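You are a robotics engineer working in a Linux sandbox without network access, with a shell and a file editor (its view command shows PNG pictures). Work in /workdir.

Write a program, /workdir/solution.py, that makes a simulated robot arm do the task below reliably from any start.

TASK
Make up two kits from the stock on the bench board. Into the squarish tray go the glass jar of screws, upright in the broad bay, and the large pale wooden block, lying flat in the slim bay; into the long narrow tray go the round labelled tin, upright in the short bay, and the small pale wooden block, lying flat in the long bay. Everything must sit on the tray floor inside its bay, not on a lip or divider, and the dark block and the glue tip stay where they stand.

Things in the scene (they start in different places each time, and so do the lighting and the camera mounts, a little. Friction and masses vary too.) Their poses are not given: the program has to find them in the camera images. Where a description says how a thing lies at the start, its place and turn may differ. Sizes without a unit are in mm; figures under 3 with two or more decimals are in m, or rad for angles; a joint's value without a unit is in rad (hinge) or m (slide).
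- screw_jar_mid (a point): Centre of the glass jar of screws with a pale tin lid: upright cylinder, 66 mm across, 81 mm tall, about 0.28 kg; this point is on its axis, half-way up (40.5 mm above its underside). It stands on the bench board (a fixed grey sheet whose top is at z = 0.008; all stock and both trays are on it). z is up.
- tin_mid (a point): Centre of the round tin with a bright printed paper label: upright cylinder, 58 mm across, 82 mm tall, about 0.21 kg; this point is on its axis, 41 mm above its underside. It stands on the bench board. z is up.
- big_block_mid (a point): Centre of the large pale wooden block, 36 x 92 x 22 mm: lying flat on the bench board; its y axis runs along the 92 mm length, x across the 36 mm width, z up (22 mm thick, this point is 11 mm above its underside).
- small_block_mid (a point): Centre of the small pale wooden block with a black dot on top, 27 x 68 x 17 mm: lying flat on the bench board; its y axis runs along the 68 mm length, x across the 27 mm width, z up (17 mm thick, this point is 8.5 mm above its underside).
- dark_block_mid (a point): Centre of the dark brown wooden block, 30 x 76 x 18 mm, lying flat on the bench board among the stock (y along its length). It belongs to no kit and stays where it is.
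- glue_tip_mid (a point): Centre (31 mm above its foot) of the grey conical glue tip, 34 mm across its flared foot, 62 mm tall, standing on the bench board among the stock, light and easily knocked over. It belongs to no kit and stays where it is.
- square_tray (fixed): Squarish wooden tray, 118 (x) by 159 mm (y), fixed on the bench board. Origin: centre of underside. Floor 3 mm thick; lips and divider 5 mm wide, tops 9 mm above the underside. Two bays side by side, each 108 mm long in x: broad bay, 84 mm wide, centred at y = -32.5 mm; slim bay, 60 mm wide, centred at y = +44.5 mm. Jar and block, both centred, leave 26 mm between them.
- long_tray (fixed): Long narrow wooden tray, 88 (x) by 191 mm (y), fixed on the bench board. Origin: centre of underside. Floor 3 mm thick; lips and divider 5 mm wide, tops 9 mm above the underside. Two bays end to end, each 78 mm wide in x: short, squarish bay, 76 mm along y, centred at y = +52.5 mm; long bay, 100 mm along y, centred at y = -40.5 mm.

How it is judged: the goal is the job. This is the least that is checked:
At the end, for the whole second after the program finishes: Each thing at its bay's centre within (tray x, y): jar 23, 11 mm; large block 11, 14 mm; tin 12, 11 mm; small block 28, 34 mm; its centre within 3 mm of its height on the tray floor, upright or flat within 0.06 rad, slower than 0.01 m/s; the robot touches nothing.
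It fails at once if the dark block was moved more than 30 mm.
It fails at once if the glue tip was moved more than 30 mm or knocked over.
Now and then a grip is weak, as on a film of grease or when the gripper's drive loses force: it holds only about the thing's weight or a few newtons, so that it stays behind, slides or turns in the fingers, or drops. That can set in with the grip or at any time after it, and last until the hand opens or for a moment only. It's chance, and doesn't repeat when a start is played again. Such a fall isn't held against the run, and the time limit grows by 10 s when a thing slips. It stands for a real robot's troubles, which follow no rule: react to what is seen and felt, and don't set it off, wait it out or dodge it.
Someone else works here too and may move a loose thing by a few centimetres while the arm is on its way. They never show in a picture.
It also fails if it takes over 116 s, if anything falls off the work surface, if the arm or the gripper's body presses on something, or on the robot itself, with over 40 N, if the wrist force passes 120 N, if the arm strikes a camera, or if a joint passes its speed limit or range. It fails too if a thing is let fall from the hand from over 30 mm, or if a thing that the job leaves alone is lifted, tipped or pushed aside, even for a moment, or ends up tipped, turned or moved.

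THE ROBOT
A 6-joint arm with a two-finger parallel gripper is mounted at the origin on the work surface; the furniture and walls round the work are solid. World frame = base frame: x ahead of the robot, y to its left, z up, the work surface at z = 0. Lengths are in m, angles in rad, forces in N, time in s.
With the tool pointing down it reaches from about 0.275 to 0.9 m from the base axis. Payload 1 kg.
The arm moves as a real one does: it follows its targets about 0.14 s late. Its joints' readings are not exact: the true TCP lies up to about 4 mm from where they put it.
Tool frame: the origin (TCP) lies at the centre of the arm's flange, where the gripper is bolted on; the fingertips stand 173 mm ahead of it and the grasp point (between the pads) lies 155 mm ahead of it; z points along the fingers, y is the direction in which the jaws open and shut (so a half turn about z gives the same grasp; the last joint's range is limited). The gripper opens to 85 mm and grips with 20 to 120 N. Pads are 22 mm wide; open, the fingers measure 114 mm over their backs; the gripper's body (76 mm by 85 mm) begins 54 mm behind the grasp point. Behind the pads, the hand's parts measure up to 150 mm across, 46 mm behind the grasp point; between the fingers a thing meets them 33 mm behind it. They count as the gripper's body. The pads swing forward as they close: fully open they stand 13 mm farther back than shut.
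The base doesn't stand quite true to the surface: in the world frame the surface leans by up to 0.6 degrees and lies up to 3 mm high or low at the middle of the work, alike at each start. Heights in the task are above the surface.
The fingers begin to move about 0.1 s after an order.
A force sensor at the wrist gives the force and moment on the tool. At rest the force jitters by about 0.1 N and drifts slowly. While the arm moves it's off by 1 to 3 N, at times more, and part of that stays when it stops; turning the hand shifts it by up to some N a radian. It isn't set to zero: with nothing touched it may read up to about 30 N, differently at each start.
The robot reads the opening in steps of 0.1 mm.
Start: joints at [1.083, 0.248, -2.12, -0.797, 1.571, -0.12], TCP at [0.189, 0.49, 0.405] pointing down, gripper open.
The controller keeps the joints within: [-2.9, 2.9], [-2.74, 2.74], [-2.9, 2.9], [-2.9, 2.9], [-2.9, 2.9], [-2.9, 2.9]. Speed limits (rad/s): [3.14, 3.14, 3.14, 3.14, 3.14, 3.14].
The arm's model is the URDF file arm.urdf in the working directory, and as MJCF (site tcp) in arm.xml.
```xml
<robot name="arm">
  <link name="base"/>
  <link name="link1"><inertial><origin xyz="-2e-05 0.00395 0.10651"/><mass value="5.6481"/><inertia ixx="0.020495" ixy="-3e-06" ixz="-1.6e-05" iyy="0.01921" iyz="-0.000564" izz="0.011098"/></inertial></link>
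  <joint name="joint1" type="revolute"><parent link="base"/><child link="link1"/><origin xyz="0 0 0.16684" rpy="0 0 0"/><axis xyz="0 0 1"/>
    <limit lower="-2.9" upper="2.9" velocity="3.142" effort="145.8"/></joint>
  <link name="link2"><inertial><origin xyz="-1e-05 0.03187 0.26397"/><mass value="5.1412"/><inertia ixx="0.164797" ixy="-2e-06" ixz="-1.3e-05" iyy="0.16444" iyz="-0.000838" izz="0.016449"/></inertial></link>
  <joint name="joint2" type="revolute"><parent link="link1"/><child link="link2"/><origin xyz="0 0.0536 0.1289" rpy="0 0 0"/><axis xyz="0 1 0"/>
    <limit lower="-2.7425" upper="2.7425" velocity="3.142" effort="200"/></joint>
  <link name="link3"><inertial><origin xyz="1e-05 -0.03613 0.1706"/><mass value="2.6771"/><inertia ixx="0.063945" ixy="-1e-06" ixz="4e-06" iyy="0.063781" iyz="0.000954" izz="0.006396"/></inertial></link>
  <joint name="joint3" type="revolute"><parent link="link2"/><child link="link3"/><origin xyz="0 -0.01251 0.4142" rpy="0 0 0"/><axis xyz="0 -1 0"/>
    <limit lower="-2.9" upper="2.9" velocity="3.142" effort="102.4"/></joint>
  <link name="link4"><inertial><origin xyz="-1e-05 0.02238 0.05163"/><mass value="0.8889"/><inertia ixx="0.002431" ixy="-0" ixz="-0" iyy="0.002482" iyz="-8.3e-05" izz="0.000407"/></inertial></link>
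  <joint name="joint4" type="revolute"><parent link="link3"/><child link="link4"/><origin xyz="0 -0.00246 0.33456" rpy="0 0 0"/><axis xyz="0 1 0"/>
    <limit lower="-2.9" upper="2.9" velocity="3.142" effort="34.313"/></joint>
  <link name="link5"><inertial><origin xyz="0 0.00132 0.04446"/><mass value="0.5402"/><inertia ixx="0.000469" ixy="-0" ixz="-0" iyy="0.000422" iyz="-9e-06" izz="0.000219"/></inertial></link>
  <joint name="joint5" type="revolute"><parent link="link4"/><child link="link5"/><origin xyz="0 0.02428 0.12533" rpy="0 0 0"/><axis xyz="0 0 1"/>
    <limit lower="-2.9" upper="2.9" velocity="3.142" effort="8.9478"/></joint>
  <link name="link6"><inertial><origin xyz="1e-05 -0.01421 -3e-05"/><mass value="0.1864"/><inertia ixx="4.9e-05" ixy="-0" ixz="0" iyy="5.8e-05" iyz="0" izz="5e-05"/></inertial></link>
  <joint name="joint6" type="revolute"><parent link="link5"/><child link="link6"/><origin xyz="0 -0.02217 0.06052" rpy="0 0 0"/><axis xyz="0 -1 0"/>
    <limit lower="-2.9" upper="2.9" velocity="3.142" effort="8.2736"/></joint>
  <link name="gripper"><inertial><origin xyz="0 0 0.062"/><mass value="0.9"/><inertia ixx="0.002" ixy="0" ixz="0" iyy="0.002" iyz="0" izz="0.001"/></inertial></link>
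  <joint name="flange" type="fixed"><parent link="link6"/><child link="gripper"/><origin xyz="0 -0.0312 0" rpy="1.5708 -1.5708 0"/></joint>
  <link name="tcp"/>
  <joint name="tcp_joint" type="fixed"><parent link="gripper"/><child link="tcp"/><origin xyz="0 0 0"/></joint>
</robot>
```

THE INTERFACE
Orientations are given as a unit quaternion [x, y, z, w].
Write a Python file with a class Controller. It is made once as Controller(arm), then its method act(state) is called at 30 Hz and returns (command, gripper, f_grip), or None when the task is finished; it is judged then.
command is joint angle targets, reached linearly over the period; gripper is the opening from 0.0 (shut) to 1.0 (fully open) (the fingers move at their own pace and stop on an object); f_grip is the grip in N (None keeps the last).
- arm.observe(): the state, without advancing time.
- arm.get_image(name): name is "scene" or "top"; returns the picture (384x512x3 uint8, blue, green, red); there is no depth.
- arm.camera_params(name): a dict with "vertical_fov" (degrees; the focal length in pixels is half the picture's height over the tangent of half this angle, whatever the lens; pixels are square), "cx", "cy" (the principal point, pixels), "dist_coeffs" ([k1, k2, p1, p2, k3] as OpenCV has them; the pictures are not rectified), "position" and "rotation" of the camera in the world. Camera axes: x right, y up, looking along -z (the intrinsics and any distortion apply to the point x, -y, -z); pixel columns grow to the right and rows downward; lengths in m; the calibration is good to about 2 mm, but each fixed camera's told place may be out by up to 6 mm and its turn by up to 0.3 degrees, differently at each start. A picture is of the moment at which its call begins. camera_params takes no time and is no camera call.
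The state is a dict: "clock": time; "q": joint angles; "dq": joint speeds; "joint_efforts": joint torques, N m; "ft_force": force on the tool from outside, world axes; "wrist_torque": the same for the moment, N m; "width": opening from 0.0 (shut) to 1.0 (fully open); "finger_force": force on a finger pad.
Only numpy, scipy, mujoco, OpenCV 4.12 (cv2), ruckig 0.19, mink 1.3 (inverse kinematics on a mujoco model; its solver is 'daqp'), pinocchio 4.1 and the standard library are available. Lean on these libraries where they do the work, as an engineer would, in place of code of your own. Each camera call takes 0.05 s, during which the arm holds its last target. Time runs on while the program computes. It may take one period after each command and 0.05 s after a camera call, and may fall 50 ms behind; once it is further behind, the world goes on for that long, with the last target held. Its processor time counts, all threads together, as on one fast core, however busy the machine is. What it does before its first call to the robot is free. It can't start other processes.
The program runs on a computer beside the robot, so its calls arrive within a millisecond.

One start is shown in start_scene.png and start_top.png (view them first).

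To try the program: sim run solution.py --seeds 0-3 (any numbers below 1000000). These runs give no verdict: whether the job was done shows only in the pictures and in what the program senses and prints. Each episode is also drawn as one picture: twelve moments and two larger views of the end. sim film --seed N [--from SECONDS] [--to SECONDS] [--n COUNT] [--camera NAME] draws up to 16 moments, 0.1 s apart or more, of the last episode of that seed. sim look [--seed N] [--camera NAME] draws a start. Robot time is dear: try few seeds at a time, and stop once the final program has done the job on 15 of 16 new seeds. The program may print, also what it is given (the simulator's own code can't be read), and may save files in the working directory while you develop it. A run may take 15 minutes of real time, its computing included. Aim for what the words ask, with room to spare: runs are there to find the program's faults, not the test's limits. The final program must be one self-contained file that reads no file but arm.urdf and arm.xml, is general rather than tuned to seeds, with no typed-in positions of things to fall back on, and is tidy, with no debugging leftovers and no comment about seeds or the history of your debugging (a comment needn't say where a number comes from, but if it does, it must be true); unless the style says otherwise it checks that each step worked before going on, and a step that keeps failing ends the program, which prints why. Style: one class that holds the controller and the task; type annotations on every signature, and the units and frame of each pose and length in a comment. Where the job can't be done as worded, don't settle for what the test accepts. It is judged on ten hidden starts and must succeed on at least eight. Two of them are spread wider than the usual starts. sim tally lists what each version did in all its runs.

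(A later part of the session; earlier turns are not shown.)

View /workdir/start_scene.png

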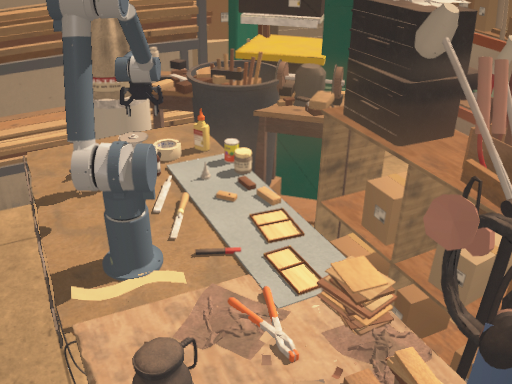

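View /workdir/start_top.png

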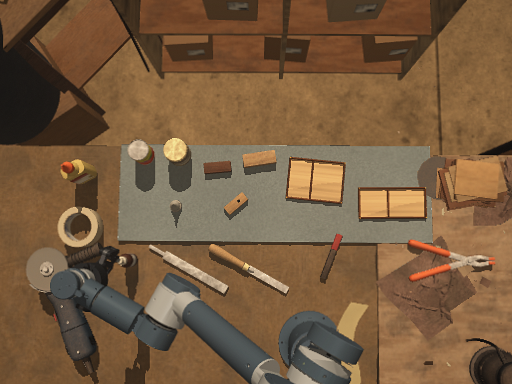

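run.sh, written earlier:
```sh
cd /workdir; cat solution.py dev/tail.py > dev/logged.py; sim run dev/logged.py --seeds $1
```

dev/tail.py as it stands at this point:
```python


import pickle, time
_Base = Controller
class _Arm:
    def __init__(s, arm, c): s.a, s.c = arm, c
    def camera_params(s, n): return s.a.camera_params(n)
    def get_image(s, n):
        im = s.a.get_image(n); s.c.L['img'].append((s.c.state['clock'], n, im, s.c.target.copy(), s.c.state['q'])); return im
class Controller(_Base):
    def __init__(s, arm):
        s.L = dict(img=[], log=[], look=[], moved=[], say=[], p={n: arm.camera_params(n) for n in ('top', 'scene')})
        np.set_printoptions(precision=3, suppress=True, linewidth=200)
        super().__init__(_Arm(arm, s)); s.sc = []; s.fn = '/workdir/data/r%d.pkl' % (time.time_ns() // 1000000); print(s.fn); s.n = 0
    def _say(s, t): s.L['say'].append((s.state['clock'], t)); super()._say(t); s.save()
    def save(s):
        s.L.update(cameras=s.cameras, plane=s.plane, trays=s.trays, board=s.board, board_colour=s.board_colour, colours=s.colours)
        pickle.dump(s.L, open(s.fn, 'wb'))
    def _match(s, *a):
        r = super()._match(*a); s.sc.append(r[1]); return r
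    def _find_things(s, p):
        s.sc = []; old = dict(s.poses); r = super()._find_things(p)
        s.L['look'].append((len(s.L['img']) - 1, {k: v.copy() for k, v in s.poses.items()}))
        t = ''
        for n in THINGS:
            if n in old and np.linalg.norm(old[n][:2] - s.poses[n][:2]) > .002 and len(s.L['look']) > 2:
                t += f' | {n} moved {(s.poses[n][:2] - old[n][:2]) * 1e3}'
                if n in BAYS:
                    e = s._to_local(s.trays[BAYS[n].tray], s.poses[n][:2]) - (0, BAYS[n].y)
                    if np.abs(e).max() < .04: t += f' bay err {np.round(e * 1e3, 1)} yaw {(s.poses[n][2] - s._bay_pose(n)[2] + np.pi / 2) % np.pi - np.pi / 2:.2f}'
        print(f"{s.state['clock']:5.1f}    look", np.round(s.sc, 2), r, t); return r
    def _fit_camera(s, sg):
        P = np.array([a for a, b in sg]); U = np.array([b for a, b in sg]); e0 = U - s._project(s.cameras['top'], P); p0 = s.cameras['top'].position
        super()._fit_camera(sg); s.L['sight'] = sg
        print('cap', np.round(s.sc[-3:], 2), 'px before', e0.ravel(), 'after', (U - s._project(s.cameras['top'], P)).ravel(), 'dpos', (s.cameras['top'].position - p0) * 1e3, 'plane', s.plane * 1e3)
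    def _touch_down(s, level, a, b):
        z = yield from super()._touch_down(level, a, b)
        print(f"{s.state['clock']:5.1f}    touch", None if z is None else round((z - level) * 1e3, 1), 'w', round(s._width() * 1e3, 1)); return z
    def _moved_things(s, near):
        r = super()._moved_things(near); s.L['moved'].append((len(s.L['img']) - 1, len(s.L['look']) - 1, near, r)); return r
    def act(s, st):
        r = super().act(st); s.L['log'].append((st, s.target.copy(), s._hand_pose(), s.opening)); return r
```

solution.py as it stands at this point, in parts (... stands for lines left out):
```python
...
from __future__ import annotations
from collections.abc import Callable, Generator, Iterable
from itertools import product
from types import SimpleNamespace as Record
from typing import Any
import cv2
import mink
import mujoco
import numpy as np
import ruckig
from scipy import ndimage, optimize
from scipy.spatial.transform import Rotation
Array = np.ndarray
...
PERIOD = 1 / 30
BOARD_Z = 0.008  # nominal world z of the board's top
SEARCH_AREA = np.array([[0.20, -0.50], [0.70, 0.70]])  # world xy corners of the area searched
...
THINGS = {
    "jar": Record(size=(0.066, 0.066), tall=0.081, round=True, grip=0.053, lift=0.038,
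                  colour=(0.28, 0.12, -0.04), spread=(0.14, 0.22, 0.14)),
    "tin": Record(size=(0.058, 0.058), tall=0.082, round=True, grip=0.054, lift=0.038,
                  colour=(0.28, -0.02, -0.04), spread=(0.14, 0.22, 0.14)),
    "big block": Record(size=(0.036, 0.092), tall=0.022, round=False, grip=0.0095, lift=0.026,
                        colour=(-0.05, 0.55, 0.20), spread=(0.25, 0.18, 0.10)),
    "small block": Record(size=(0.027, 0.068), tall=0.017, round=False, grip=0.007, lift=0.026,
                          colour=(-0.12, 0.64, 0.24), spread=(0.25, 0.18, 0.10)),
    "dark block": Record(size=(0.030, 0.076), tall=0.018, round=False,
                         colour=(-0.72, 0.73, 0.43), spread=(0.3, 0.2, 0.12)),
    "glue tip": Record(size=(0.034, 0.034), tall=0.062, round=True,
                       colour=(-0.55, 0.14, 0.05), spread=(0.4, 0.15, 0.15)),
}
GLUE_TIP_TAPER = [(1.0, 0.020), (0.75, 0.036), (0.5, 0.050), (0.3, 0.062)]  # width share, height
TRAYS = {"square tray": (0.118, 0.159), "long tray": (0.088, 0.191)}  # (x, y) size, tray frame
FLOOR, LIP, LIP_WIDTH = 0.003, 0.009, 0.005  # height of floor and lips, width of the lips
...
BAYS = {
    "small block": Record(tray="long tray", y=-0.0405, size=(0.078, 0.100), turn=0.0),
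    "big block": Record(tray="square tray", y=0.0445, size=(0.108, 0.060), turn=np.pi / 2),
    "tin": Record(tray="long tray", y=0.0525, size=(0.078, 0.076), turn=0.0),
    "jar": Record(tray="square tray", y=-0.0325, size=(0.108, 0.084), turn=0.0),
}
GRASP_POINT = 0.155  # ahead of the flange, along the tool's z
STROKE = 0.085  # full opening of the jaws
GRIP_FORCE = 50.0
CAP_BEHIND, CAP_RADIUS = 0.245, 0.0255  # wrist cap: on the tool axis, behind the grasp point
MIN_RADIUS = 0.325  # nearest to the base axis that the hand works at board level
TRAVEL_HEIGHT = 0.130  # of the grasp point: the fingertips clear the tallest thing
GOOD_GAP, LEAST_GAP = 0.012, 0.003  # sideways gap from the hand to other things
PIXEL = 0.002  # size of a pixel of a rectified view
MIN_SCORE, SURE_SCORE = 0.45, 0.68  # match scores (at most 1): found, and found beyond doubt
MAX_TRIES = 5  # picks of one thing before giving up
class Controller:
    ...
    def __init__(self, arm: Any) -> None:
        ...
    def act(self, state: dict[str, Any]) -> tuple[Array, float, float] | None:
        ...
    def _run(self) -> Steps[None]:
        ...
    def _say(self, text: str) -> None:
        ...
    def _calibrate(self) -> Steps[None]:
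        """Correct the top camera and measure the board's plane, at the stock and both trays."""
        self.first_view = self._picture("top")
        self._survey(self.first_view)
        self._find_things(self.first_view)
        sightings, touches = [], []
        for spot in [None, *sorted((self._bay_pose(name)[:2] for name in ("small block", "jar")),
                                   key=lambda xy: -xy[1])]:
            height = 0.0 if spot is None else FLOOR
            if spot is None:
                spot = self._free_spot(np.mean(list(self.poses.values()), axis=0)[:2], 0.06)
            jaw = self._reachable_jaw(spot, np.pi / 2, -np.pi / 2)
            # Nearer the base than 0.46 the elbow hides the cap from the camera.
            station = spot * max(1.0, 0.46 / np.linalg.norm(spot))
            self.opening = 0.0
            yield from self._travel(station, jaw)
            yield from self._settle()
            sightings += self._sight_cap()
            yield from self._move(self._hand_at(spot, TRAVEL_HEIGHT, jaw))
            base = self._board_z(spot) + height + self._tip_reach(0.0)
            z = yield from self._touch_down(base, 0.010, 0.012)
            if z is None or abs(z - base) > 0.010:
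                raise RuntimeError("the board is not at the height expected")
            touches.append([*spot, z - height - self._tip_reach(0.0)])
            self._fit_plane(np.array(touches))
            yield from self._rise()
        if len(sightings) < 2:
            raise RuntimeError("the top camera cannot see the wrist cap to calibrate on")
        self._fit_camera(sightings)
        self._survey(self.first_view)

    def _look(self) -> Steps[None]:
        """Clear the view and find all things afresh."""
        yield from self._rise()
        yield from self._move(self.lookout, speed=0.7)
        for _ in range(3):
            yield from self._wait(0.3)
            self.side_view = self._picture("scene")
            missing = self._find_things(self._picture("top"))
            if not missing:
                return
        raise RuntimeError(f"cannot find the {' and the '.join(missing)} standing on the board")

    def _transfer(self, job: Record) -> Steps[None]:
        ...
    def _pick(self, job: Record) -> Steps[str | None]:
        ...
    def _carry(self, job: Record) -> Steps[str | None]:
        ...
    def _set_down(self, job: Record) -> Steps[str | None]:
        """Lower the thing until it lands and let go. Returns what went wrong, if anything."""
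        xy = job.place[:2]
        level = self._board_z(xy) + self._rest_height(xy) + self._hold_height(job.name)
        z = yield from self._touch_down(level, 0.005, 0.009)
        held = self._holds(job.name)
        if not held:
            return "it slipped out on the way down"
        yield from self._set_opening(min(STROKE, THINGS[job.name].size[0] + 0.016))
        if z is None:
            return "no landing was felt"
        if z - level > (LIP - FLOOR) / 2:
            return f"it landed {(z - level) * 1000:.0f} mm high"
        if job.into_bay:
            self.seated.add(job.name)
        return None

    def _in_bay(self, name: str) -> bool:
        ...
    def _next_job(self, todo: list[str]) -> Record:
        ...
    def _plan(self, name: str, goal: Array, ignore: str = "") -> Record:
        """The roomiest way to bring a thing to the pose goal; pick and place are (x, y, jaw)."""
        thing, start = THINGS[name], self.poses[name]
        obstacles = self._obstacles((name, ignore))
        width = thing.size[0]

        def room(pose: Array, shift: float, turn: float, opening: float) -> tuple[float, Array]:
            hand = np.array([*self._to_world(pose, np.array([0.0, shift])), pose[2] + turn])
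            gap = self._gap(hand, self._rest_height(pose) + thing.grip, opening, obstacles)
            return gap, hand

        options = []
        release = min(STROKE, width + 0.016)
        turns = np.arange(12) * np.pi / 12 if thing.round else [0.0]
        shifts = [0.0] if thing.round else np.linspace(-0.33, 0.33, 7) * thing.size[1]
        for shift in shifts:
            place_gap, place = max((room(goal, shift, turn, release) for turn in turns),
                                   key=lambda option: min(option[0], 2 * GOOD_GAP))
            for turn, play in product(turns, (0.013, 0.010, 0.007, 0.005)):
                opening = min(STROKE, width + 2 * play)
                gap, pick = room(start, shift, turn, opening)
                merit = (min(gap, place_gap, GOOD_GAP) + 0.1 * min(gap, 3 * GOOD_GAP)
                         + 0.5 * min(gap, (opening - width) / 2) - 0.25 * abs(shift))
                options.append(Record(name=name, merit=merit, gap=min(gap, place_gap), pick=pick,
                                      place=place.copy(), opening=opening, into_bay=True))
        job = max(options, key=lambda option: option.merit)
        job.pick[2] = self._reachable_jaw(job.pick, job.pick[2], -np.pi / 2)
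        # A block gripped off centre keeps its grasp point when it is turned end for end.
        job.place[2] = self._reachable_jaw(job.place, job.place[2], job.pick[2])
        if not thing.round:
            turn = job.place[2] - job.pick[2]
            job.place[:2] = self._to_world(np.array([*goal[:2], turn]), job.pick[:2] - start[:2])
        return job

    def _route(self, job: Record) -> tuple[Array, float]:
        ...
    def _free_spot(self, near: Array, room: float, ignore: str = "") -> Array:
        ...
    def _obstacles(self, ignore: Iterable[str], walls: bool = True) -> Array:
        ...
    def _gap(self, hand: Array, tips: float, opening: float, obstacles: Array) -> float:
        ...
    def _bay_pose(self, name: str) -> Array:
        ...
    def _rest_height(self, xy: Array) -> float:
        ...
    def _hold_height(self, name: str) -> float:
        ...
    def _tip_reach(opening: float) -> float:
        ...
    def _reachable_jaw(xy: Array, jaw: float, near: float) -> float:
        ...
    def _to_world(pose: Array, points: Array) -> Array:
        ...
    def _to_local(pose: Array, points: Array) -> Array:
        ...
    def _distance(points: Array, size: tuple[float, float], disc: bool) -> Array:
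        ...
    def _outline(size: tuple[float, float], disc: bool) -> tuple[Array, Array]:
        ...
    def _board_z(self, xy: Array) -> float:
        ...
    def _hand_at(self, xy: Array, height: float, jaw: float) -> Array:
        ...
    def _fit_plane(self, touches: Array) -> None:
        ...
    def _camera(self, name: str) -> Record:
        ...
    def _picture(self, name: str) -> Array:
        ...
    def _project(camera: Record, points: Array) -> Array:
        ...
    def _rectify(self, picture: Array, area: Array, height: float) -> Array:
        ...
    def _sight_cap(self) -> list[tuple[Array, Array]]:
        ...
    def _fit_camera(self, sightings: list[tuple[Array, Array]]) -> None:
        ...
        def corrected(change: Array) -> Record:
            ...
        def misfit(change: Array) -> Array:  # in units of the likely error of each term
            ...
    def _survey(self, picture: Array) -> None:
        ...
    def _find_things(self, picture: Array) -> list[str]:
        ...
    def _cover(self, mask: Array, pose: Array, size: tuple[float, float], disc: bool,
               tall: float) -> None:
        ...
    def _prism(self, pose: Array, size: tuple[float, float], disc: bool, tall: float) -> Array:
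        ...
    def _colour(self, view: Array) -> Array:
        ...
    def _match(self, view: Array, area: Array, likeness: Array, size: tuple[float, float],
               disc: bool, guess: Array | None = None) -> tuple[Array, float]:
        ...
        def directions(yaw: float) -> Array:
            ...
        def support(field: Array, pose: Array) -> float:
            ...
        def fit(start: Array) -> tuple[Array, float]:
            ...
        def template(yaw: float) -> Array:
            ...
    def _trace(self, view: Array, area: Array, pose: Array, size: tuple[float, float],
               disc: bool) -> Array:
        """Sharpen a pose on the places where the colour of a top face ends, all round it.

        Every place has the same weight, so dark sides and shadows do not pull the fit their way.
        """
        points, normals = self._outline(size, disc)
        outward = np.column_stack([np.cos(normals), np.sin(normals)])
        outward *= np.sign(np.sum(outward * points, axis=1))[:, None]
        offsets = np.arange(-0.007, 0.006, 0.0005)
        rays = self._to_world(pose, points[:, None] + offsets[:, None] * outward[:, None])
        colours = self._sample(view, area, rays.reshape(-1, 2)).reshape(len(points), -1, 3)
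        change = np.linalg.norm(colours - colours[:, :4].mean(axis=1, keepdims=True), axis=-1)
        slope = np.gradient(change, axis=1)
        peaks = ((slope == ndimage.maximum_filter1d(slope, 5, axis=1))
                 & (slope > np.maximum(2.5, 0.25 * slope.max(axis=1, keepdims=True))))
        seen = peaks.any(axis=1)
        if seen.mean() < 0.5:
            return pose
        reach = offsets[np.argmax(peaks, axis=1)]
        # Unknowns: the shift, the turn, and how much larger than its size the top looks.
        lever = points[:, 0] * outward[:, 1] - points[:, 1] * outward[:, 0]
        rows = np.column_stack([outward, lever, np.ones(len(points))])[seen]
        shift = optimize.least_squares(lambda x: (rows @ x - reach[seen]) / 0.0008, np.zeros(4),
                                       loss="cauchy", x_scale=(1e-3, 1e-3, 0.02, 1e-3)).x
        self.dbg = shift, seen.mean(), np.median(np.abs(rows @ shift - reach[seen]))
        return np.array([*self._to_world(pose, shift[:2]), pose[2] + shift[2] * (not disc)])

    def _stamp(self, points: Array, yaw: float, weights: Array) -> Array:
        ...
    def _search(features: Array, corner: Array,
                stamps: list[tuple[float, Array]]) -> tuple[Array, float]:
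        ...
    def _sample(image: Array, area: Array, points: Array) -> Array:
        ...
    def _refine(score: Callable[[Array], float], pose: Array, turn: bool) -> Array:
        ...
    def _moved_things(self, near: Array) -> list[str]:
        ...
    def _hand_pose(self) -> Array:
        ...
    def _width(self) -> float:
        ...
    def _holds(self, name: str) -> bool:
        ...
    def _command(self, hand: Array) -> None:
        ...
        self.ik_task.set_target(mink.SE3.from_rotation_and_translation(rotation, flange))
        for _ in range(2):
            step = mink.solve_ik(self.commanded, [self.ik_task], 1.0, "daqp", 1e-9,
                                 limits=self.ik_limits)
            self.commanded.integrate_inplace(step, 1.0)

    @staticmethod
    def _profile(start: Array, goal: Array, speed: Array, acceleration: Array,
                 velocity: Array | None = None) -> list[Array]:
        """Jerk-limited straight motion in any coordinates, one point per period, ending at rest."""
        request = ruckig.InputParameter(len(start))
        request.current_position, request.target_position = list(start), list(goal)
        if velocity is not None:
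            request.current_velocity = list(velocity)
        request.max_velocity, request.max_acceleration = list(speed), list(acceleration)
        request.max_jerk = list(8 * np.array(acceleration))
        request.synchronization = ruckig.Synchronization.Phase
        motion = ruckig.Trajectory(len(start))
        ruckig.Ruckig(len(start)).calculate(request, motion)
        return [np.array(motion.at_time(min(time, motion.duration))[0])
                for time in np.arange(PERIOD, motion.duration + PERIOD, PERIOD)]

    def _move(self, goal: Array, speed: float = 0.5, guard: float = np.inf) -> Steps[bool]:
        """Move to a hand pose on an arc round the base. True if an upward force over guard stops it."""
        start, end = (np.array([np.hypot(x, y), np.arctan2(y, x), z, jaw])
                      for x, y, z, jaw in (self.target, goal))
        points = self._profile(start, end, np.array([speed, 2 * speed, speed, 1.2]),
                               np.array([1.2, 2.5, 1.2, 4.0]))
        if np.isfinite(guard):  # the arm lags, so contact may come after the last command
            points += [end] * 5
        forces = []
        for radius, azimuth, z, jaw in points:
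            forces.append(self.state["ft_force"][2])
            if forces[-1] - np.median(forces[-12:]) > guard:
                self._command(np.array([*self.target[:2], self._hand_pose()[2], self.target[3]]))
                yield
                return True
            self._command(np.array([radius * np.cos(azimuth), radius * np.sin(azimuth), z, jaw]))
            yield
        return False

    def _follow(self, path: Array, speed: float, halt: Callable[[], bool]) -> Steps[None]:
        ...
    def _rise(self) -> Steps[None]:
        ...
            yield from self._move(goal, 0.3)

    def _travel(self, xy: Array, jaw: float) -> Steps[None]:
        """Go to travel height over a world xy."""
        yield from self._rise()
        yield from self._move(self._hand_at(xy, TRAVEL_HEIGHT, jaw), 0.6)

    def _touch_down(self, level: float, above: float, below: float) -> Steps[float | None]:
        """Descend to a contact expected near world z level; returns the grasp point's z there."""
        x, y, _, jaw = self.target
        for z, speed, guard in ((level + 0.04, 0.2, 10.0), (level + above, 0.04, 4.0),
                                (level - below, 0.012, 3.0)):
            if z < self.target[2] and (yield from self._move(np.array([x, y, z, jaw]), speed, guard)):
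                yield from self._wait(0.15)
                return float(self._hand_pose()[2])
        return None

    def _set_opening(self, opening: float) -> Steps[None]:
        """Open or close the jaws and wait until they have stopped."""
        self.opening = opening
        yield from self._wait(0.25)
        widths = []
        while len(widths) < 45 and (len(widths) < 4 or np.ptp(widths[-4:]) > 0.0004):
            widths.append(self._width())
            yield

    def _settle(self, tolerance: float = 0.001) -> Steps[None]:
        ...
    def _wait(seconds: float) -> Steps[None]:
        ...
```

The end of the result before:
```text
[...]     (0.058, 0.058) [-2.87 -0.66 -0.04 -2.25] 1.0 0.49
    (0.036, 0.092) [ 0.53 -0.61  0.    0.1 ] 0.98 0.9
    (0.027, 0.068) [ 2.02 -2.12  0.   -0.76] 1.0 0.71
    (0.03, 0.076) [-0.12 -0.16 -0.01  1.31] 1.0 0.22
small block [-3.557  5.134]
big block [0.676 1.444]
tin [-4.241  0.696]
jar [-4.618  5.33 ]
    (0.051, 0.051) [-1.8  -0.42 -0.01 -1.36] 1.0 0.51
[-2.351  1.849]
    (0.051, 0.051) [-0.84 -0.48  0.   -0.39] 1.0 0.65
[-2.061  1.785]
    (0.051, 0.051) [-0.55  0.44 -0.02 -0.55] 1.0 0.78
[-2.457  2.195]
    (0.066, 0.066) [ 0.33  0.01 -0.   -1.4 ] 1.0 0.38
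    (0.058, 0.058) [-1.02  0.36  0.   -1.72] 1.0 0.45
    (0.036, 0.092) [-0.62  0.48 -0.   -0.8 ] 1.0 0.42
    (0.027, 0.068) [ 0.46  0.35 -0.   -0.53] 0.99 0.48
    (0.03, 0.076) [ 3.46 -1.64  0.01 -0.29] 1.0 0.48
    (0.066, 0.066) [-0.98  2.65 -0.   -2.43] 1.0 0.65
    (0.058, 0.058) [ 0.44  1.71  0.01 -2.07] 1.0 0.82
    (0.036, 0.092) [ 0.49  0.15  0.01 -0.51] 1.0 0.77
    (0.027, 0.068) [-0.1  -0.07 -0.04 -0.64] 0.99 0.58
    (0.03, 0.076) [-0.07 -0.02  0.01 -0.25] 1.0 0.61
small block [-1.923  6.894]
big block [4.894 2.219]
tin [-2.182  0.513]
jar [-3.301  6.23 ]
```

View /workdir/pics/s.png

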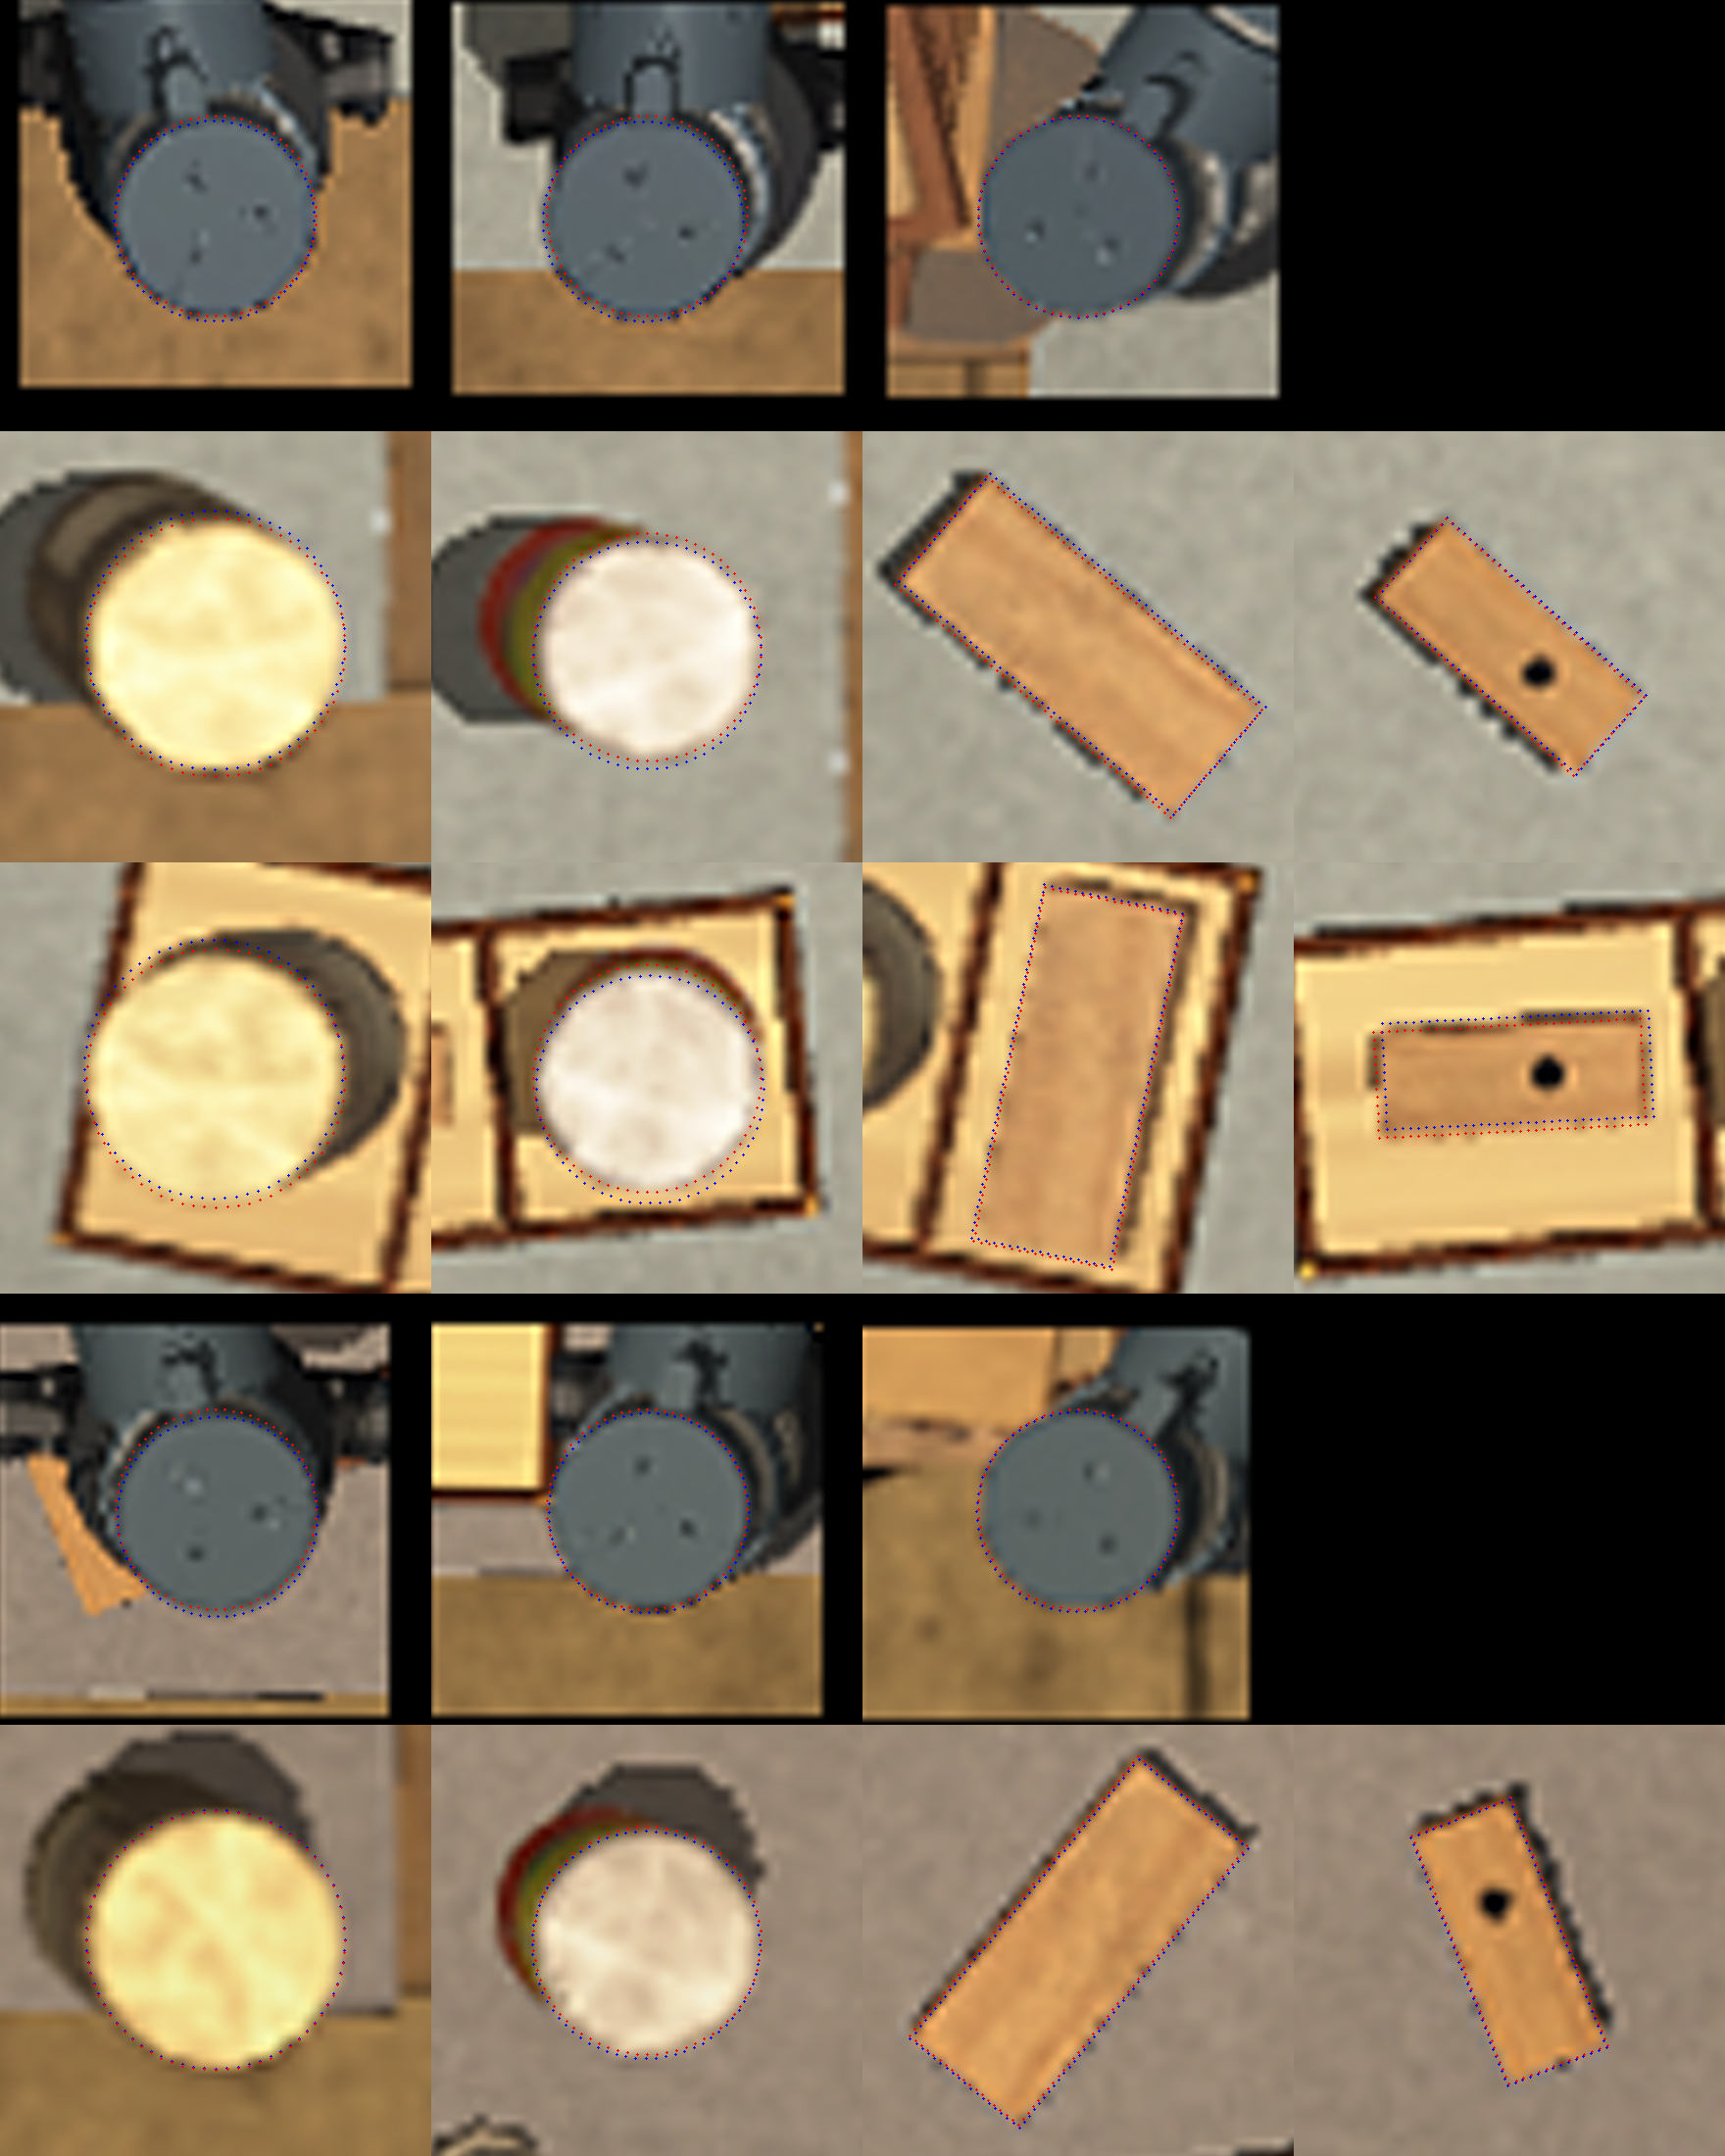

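```bash
cd /workdir; python - <<'E'
import pickle,numpy as np
np.set_printoptions(precision=1,suppress=True,linewidth=200)
L=pickle.load(open('/workdir/data/r1799215885314.pkl','rb'))
last=0
for st,t,h,o in L['log']:
    if 53.6<st['clock']<54.6 or (46<st['clock']<53.6 and int(st['clock']*30)%6==0): print('%.2f'%st['clock'],t[:3]*1e3,(h-t)[:3]*1e3,st['ft_force'],round(st['width']*85,1),round(st['finger_force'],1),st['wrist_torque']*100)
E
python - <<'E'
s=open('/workdir/solution.py').read()
def rep(a,b):
    global s
    assert s.count(a)==1,(s.count(a),a); s=s.replace(a,b)
rep("        self.dbg = shift, seen.mean(), np.median(np.abs(rows @ shift - reach[seen]))\n","")
a=s.index('    def _touch_down'); b=s.index('    def _set_opening')
s=s[:a]+'''    def _touch_down(self, level: float, doubt: float, fastest: float) -> Steps[float | None]:
        """Descend to a contact expected at world z level, creeping once within doubt of it.

        Returns the world z of the grasp point at the contact, or None if there was none.
        """
        speed, forces = 0.0, []
        while self.target[2] > level - 0.012:
            forces.append(self.state["ft_force"][2])
            if forces[-1] - np.median(forces[-12:]) > 2.5 + 40 * speed:
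                yield from self._stop_descent()
                return float(self._hand_pose()[2])
            allowed = np.clip(0.012 + 5 * (self.target[2] - level - doubt), 0.012, fastest)
            speed = min(speed + 0.8 * PERIOD, allowed)
            self._command(self.target - (0, 0, speed * PERIOD, 0))
            yield
        return None

    def _stop_descent(self) -> Steps[None]:
        """Take the target back up to where the hand has got to, which eases the contact."""
        self._command(np.array([*self.target[:2], self._hand_pose()[2], self.target[3]]))
        yield from self._wait(0.15)

'''+s[b:]
rep('''                self._command(np.array([*self.target[:2], self._hand_pose()[2], self.target[3]]))
                yield
''','''                yield from self._stop_descent()
''')
rep("self._touch_down(base, 0.010, 0.012)","self._touch_down(base, 0.005 if touches else 0.008, 0.25)")
rep("self._touch_down(level, 0.005, 0.009)","self._touch_down(level, 0.003, 0.045)")
rep("np.array([speed, 2 * speed, speed, 1.2])","np.array([speed, 2 * speed, speed, 1.5])")
rep('''        yield from self._move(self.lookout, speed=0.7)
''','''        jaw = self._reachable_jaw(self.lookout, self.target[3], self.target[3])
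        jaw = jaw if abs(jaw - self.target[3]) < 0.1 else self.lookout[3]
        yield from self._move(np.array([*self.lookout[:3], jaw]), speed=0.7)
''')
rep("jaw = self._reachable_jaw(spot, np.pi / 2, -np.pi / 2)","jaw = -np.pi / 2")
rep('''            place_gap, place = max((room(goal, shift, turn, release) for turn in turns),
                                   key=lambda option: min(option[0], 2 * GOOD_GAP))
''','''            place_gap, place = max((room(goal, shift, turn, release) for turn in turns),
                                   key=lambda option: min(option[0], 3 * GOOD_GAP))
''')
rep('''+ 0.5 * min(gap, (opening - width) / 2) - 0.25 * abs(shift))''','''+ 0.5 * min(gap, (opening - width) / 2) - 0.25 * abs(shift)
                         - 0.001 * abs(np.sin(pick[2] - place[2])))''')
rep("job.pick[2] = self._reachable_jaw(job.pick, job.pick[2], -np.pi / 2)","job.pick[2] = self._reachable_jaw(job.pick, job.pick[2], self.target[3])")
rep(''', acceleration: Array,
                 velocity: Array | None = None) -> list''',''', acceleration: Array) -> list''')
rep('''        if velocity is not None:
            request.current_velocity = list(velocity)
''','')
rep('''one point per period, ending at rest."""''','''one point per period, rest to rest."""''')
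open('/workdir/solution.py','w').write(s)
s=open('/workdir/dev/tail.py').read()
rep("    def act(s, st):","    def _transfer(s, job):\n        s.L.setdefault('jobs', []).append((len(s.L['look']) - 1, job)); yield from super()._transfer(job)\n    def act(s, st):")
open('/workdir/dev/tail.py','w').write(s)
E
bash dev/run.sh 2-5
```

```text
46.02 [415.1 362.9 140.2] [-13.   11.7   6.8] [ -1.4 -11.9  -6.6] 84.0 0.0 [ -0.6   1.8 -10.5]
46.23 [417.3 360.9 139. ] [-3.2  3.1  1.7] [ -1.5 -11.3  -6.1] 84.0 0.0 [ 0.6  1.  -8.8]
46.42 [417.3 360.9 139. ] [-0.6  1.2  0.9] [ -2.  -10.8  -6.3] 84.0 0.0 [ 2.6  4.7 -6.5]
46.61 [417.3 360.9 132.1] [0.1 0.8 7.4] [ -2.2 -11.5  -5.7] 84.0 0.0 [ 2.6  3.4 -8. ]
46.81 [417.3 360.9 112.4] [ 1.6  1.3 16.1] [ -1.6 -11.7  -6.2] 84.0 0.0 [ 2.3  1.9 -7.9]
47.01 [417.3 360.9 111.4] [-0.3 -0.2  0.3] [ -2.3 -11.5  -6.3] 84.0 0.0 [ 2.2  4.2 -8. ]
47.23 [417.3 360.9 109.9] [0.4 0.2 1.9] [ -2.3 -11.4  -5.9] 84.0 0.0 [ 3.2  4.4 -7.2]
47.42 [417.3 360.9 100. ] [0.5 0.3 8.3] [ -1.7 -11.6  -5.7] 84.0 0.0 [ 2.   3.8 -7.1]
47.62 [417.3 360.9  90. ] [ 0.  -0.   7.9] [ -2.2 -11.5  -5.9] 84.0 0.0 [ 2.3  3.7 -6.9]
47.83 [417.3 360.9  80. ] [ 0.1 -0.   8. ] [ -1.9 -11.5  -6. ] 84.0 0.0 [ 1.   3.7 -6.4]
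48.02 [417.3 360.9  76.4] [-0.2 -0.2  1.9] [ -1.7 -11.4  -5.9] 84.0 0.0 [ 1.7  3.  -7.3]
48.23 [417.3 360.9  76.4] [ 0.  -0.   0.2] [ -1.8 -11.3  -6.1] 84.0 0.0 [ 2.   2.6 -6. ]
48.42 [417.3 360.9  76.4] [0.1 0.  0.2] [ -1.9 -11.4  -6.2] 67.2 0.0 [ 1.5  3.9 -6.5]
48.62 [417.3 360.9  76.4] [0.9 0.6 1.2] [ -1.9 -11.   -2.7] 56.5 54.7 [ 6.1  1.2 -8.2]
48.83 [417.3 360.9  87. ] [ 0.9  0.6 -9.4] [ -2.5 -11.4  -1.1] 56.5 54.5 [-3.  13.4 -7.3]
49.02 [417.3 360.9 110.1] [ -1.6  -1.2 -21.4] [ -0.9 -11.8  -8.2] 56.5 54.4 [ 5.  -0.5 -7.3]
49.23 [417.3 360.9 114.4] [-1.2 -0.9 -4.3] [ -1.7 -11.1  -7.8] 56.5 54.4 [ 2.2  4.6 -5.9]
49.42 [417.3 360.9 114.4] [-1.  -0.7 -1.3] [ -1.8 -11.6  -8.3] 56.5 54.4 [ 2.9  3.5 -8.3]
49.62 [414.4 358.6 114.4] [ 2.4  1.9 -0.6] [ -2.1 -11.5  -8.3] 56.5 53.5 [ 1.3  2.5 -7.8]
49.83 [396.1 342.4 114.3] [15.5 14.2  0.1] [ -1.2 -10.7  -8.1] 56.4 54.8 [ 9.2  0.1 -7.3]
50.02 [368.2 306.3 114.1] [22.8 30.2  0.4] [-1.6 -9.7 -8.4] 56.4 54.8 [ 9.3  0.8 -6.7]
50.23 [347.1 261.4 113.9] [17.9 37.3  0.6] [ -1.5 -11.   -8.3] 56.4 54.8 [ 4.4  4.9 -6.6]
50.42 [334.5 213.6 113.6] [11.7 40.   0.9] [ -2.3 -11.   -7.2] 56.4 54.9 [ 3.7  6.6 -5.7]
50.62 [328.8 164.7 113.3] [ 6.6 41.   1.1] [ -1.2 -10.5  -8.2] 56.4 54.9 [ 3.7  4.7 -5.5]
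50.83 [329.1 115.5 113. ] [ 3.1 41.4  2.8] [ -1.2 -10.5  -7.6] 56.4 55.0 [ 2.5  5.  -5.1]
51.02 [334.4  66.6 112.7] [-0.8 40.9  2.8] [ -2.8 -10.7  -7.8] 56.4 55.0 [ 3.3  3.8 -2.5]
51.23 [344.4  18.5 112.4] [-4.6 40.   2.7] [ -1.8 -10.1  -9.3] 56.4 55.1 [ 3.1  3.2 -2. ]
51.42 [359.2 -28.4 112. ] [-10.4  38.9   1.9] [ -1.3 -10.1  -7.3] 56.4 55.1 [ 2.5  4.  -1.3]
51.62 [379.  -73.6 111.7] [-15.   37.5   1.6] [ -1.9 -10.5  -7.7] 56.4 55.2 [1.2 1.9 0.1]
51.83 [ 404.7 -115.8  111.4] [-20.3  35.1   1.5] [ -1.6 -10.5  -7.2] 56.4 55.2 [1.9 2.6 0.5]
52.02 [ 437.3 -152.3  111.2] [-25.7  30.    3.2] [ -3.1 -11.   -7.4] 56.4 55.2 [ 1.3 -1.6  2.4]
52.23 [ 465.6 -172.3  111. ] [-21.8  16.    3.2] [ -1.7 -10.9  -7.8] 56.4 55.2 [-2.9 -3.5  1.8]
52.42 [ 475.5 -177.2  111. ] [-7.5  3.9  3.1] [ -0.9 -10.1  -8.3] 56.4 55.2 [-2.1 -7.1  3.7]
52.62 [ 475.6 -177.2  111. ] [-0.9  0.5  1.2] [ -1.7 -10.3  -8.2] 56.4 55.2 [ 2.1 -2.7  3.4]
52.83 [ 475.6 -177.2  105.6] [-0.3  0.2  5.2] [-1.4 -9.6 -7.6] 56.4 55.2 [ 0.6 -3.2  2.3]
53.02 [ 475.6 -177.2   97.6] [-0.2  0.1  6.1] [-1.7 -9.9 -7.9] 56.4 55.2 [-1.  -3.9  2.4]
53.23 [ 475.6 -177.2   89.6] [ 0.5 -0.2  6.5] [ -1.1 -10.1  -8. ] 56.4 55.2 [ 2.7 -3.   3.2]
53.42 [ 475.6 -177.2   81.8] [ 0.9 -0.4  6.6] [-1.8 -9.8 -7.9] 56.4 55.2 [ 0.9 -2.2  2.8]
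53.62 [ 475.6 -177.2   81. ] [ 0.1 -0.   0.5] [-1.7 -9.9 -8.8] 56.4 55.2 [ 2.7 -0.2  2.7]
53.66 [ 475.6 -177.2   81. ] [ 0.1 -0.   0.2] [-1.6 -9.9 -8.6] 56.4 55.2 [4.  0.9 4. ]
53.69 [ 475.6 -177.2   81. ] [ 0.2 -0.1  0.2] [-1.5 -9.9 -8.2] 56.4 55.2 [ 2.4 -2.2  2.1]
53.73 [ 475.6 -177.2   80.9] [ 0.3 -0.1  0.3] [-1.7 -9.9 -8.1] 56.4 55.2 [ 2.3 -2.6  4.5]
53.76 [ 475.6 -177.2   80.6] [ 0.4 -0.2  0.7] [-1.9 -9.9 -8.1] 56.4 55.2 [ 2.4 -2.3  3.4]
53.79 [ 475.6 -177.2   80.2] [ 0.4 -0.1  1.1] [-1.6 -9.9 -8.2] 56.4 55.2 [ 1.4 -1.8  2.4]
53.83 [ 475.6 -177.2   79.8] [ 0.3 -0.1  1.5] [-1.8 -9.8 -8.1] 56.4 55.2 [ 2.  -1.7  3.4]
53.86 [ 475.6 -177.2   79.4] [ 0.3 -0.1  1.8] [ -1.4 -10.1  -8. ] 56.4 55.2 [ 3.7 -2.7  3.1]
53.89 [ 475.6 -177.2   79. ] [ 0.4 -0.1  2. ] [ -1.6 -10.2  -7.9] 56.4 55.2 [ 1.3 -1.3  3.3]
53.92 [ 475.6 -177.2   78.6] [ 0.3 -0.1  2.1] [-1.5 -9.8 -8.1] 56.4 55.2 [ 1.4 -3.5  3.1]
53.96 [ 475.6 -177.2   78.2] [ 0.3 -0.1  2.1] [ -1.3 -10.   -8.1] 56.4 55.2 [ 2.6 -1.4  3.3]
53.99 [ 475.6 -177.2   77.8] [ 0.2 -0.1  2.1] [-1.2 -9.7 -8.1] 56.4 55.2 [ 1.5 -1.8  4.1]
54.02 [ 475.6 -177.2   77.4] [ 0.1 -0.   2. ] [ -1.7 -10.1  -8.2] 56.4 55.2 [ 2.4 -2.1  3. ]
54.06 [ 475.6 -177.2   77. ] [ 0.3 -0.1  2.3] [-2.4 -9.6 -5.3] 56.4 55.5 [10.6  9.2  3.6]
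54.09 [ 475.6 -177.2   79.2] [ 0.6 -0.3  0. ] [ -1.9 -10.1  -5. ] 56.4 55.5 [7.8 9.5 1.8]
54.12 [ 475.6 -177.2   79.2] [ 0.9 -0.4 -0.1] [-2.5 -9.6 -2.5] 56.4 55.6 [14.2 21.7  1.8]
54.16 [ 475.6 -177.2   79.2] [ 1.  -0.5 -0.1] [-2.8 -9.2 -0.8] 56.4 55.9 [15.6 33.2  2. ]
54.19 [ 475.6 -177.2   79.2] [ 1.  -0.5 -0.1] [-1.8 -9.5 -3.3] 56.4 55.9 [ 6.4 12.6  0.7]
54.23 [ 475.6 -177.2   79.2] [ 1.  -0.5 -0.1] [-2.1 -9.2 -2.5] 56.4 55.9 [ 6.5 13.   2. ]
54.26 [ 475.6 -177.2   79.2] [ 1.  -0.5 -0.1] [-2.1 -9.4 -2.8] 56.4 55.9 [ 6.2 13.4  2.3]
54.29 [ 475.6 -177.2   79.2] [ 1.  -0.5 -0.1] [-2.  -9.4 -2.5] 56.4 55.9 [ 7.4 14.8  3.6]
54.33 [ 475.6 -177.2   79.2] [ 1.  -0.5 -0.1] [-2.  -9.2 -2.7] 56.4 55.9 [ 7.7 15.2  0.8]
54.36 [ 475.6 -177.2   79.2] [ 1.  -0.5 -0.1] [-1.8 -9.4 -2.2] 56.4 55.9 [ 6.9 10.6  1.6]
54.39 [ 475.6 -177.2   79.2] [ 0.5 -0.2 -0.7] [ -1.  -10.1  -5.7] 59.9 0.0 [ 3.8 -5.   2.9]
54.42 [ 475.6 -177.2   79.2] [-0.4  0.1 -1.5] [ -2.  -10.2  -6.7] 64.5 0.0 [2.5 1.2 2.9]
54.46 [ 475.6 -177.2   79.2] [-0.6  0.2 -1.5] [ -2.1 -10.   -6.7] 69.2 0.0 [2.6 1.1 3.3]
54.49 [ 475.6 -177.2   79.2] [-0.4  0.1 -1.3] [ -1.4 -10.1  -5.9] 73.2 0.0 [ 2.9 -1.9  3.2]
54.52 [ 475.6 -177.2   79.2] [-0.3 -0.  -1. ] [ -1.4 -10.   -6.2] 73.9 0.0 [ 0.8 -4.7  2.6]
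54.56 [ 475.6 -177.2   79.2] [-0.3  0.  -0.9] [-1.7 -9.9 -6.2] 74.0 0.0 [ 1.6 -1.6  3.4]
54.59 [ 475.6 -177.2   79.2] [-0.3  0.  -0.8] [-1.5 -9.8 -6.2] 74.0 0.0 [ 2.4 -1.9  3.8]
seed 2: ran (63.62 s, 1.08 s of it while the program computed)
  peaks (forces smoothed over 0.04 s; joint_speed as a share of its limit): {'wrist_N': 13.48, 'joint_speed': 0.75}; upsets: ['screw_jar was moved 19 mm at 1.4 s']
  printed:
    /workdir/data/r1799216199341.pkl
      0.0    look [0.74 0.73 0.8  0.76 0.81 0.62] [] 
      3.7    touch 3.0 w -0.0
      8.0    touch -4.3 w 0.0
     11.7    touch -0.2 w 0.0
    cap [0.84 0.82 0.87] px before [-1.057 -2.823  0.456 -2.296  0.707 -2.032] after [-0.18  -0.119  0.186  0.133 -0.007 -0.051] dpos [-2.471  0.218 -5.525] plane [ 7.534 -1.056  9.144]
     14.8    look [0.72 0.77 0.8  0.77 0.8  0.64] [] 
     22.9    touch 0.3 w 25.3
     23.3 s  small block: set down
     26.8    look [0.72 0.77 0.8  0.72 0.8  0.64] []  | small block moved [ -42.081 -290.594] bay err [-2.6  0.1] yaw -0.02
     35.6    touch -0.6 w 35.2
     36.0 s  big block: set down
     38.9    look [0.72 0.77 0.77 0.74 0.8  0.65] []  | big block moved [ -56.193 -380.51 ] bay err [-3.6  2.8] yaw -0.01
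     47.1    touch 0.5 w 56.5
     47.5 s  tin: set down
     49.9    look [0.72 0.82 0.77 0.73 0.8  0.64] []  | tin moved [ -41.977 -305.517] bay err [-3.3  3.4] yaw 0.18
     58.8    touch 1.6 w 63.5
     59.2 s  jar: set down
     62.1    look [0.69 0.82 0.77 0.73 0.8  0.65] []  | jar moved [  18.413 -529.502] bay err [-2.7  5.7] yaw 0.16
     62.1 s  done: both kits are made up
seed 3: ran (64.58 s, 1.24 s of it while the program computed)
  peaks (forces smoothed over 0.04 s; joint_speed as a share of its limit): {'wrist_N': 13.94, 'joint_speed': 0.73}; upsets: ['screw_jar was moved 25 mm at 1.2 s']
  printed:
    /workdir/data/r1799216199251.pkl
      0.0    look [0.78 0.72 0.64 0.78 0.75 0.76] [] 
      4.0    touch 0.5 w 0.0
      7.7    touch -1.9 w 0.0
     11.4    touch -0.5 w 0.0
    cap [0.83 0.79 0.86] px before [ 2.484 -0.7    2.523 -0.776  3.454 -0.849] after [ 0.061 -0.009 -0.244  0.027  0.214 -0.027] dpos [-0.398  2.475 -3.334] plane [ 7.084 -0.205  7.877]
     14.5    look [0.83 0.77 0.74 0.73 0.75 0.78] [] 
     23.2    touch 0.1 w 25.3
     23.6 s  small block: set down
     27.1    look [0.83 0.78 0.74 0.71 0.75 0.78] []  | small block moved [ -43.171 -529.203] bay err [-2.2  0.2] yaw 0.00
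     34.8    touch 0.6 w 34.4
     35.1 s  big block: set down
     37.7    look [0.83 0.78 0.77 0.72 0.75 0.78] []  | big block moved [  83.629 -219.764] bay err [0.1 1.6] yaw -0.03
     47.9    touch -0.0 w 56.5
     48.3 s  tin: set down
     51.0    look [0.83 0.81 0.75 0.72 0.75 0.78] []  | tin moved [ -33.777 -658.83 ] bay err [-2.4  6. ] yaw 0.14
     60.1    touch 0.6 w 63.7
     60.5 s  jar: set down
     63.1    look [0.81 0.81 0.76 0.72 0.75 0.78] []  | jar moved [ -40.692 -435.652] bay err [-2.9  1. ] yaw -0.03
     63.1 s  done: both kits are made up
seed 4: ran (66.38 s, 1.02 s of it while the program computed)
  peaks (forces smoothed over 0.04 s; joint_speed as a share of its limit): {'wrist_N': 14.04, 'joint_speed': 0.45}
  printed:
    /workdir/data/r1799216199207.pkl
      0.0    look [0.57 0.62 0.71 0.72 0.76 0.69] [] 
      3.7    touch 3.6 w -0.0
      8.0    touch -4.5 w 0.0
     11.7    touch -0.0 w 0.0
    cap [0.85 0.77 0.76] px before [-0.172  1.038 -0.278  2.853 -0.533  3.762] after [ 0.016 -0.185 -0.052  0.036  0.029  0.187] dpos [ 2.699 -0.694  2.854] plane [ 8.259 -2.567  8.62 ]
     14.8    look [0.72 0.72 0.73 0.75 0.75 0.7 ] [] 
     23.4    touch 0.9 w 25.1
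     23.8 s  small block: set down
     27.3    look [0.72 0.72 0.74 0.76 0.75 0.7 ] []  | small block moved [ 110.803 -313.34 ] bay err [-1.  -1.8] yaw 0.03
     36.1    touch 0.8 w 34.4
     36.5 s  big block: set down
     39.4    look [0.72 0.72 0.78 0.76 0.75 0.7 ] []  | big block moved [  64.44  -382.009] bay err [0.3 1.5] yaw -0.01
     48.5    touch 0.5 w 56.5
     48.9 s  tin: set down
     52.2    look [0.72 0.82 0.78 0.76 0.75 0.7 ] []  | tin moved [  29.881 -361.175] bay err [-3.6  4.3] yaw 0.13
     61.6    touch 1.1 w 63.7
     62.0 s  jar: set down
     64.8    look [0.75 0.82 0.77 0.76 0.75 0.7 ] []  | jar moved [ -23.596 -531.55 ] bay err [-2.5  6.4] yaw 0.17
     64.8 s  done: both kits are made up
seed 5: ran (74.16 s, 1.49 s of it while the program computed)
  peaks (forces smoothed over 0.04 s; joint_speed as a share of its limit): {'wrist_N': 13.75, 'joint_speed': 0.82}
  printed:
    /workdir/data/r1799216199306.pkl
      0.0    look [0.68 0.66 0.72 0.61 0.79 0.7 ] [] 
      4.1    touch 1.4 w 0.0
      8.7    touch -2.9 w 0.0
     12.3    touch -0.4 w 0.0
    cap [0.8  0.81 0.84] px before [ 0.538 -0.358  0.877  1.023  0.393  1.253] after [-0.08  -0.257  0.167  0.252 -0.075  0.011] dpos [0.212 1.047 1.068] plane [ 7.305 -0.999  8.165]
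     15.5    look [0.8  0.74 0.73 0.62 0.76 0.7 ] [] 
     23.9    touch 0.5 w 25.3
     24.3 s  small block: set down
     27.3    look [0.8  0.74 0.73 0.73 0.84 0.7 ] []  | small block moved [ -35.363 -389.151] bay err [-1.8  4.1] yaw -0.03
     34.8    touch 0.1 w 34.4
     35.2 s  big block: set down
     37.8    look [0.8  0.74 0.74 0.73 0.84 0.7 ] []  | big block moved [   3.545 -260.542] bay err [1.3 1.4] yaw -0.01
     46.9    touch 4.8 w 56.5
     47.3 s  tin: it landed 5 mm high
     50.0    look [0.8  0.73 0.74 0.73 0.84 0.7 ] []  | tin moved [  -7.793 -623.33 ] bay err [-1.   0.7] yaw 0.18
     57.2    touch 0.5 w 56.6
     57.6 s  tin: set down
     60.4    look [0.8  0.73 0.74 0.73 0.84 0.7 ] [] 
     69.6    touch 0.2 w 63.7
     70.0 s  jar: set down
     72.6    look [0.71 0.73 0.74 0.73 0.84 0.7 ] []  | jar moved [ -74.651 -512.651] bay err [-3.1  5.5] yaw 0.08
     72.6 s  done: both kits are made up
seed 2 drawn, picture: /workdir/pics/film_19_2.png
seed 3 drawn, picture: /workdir/pics/film_19_3.png
seed 4 drawn, picture: /workdir/pics/film_19_4.png
seed 5 drawn, picture: /workdir/pics/film_19_5.png
4 run
```

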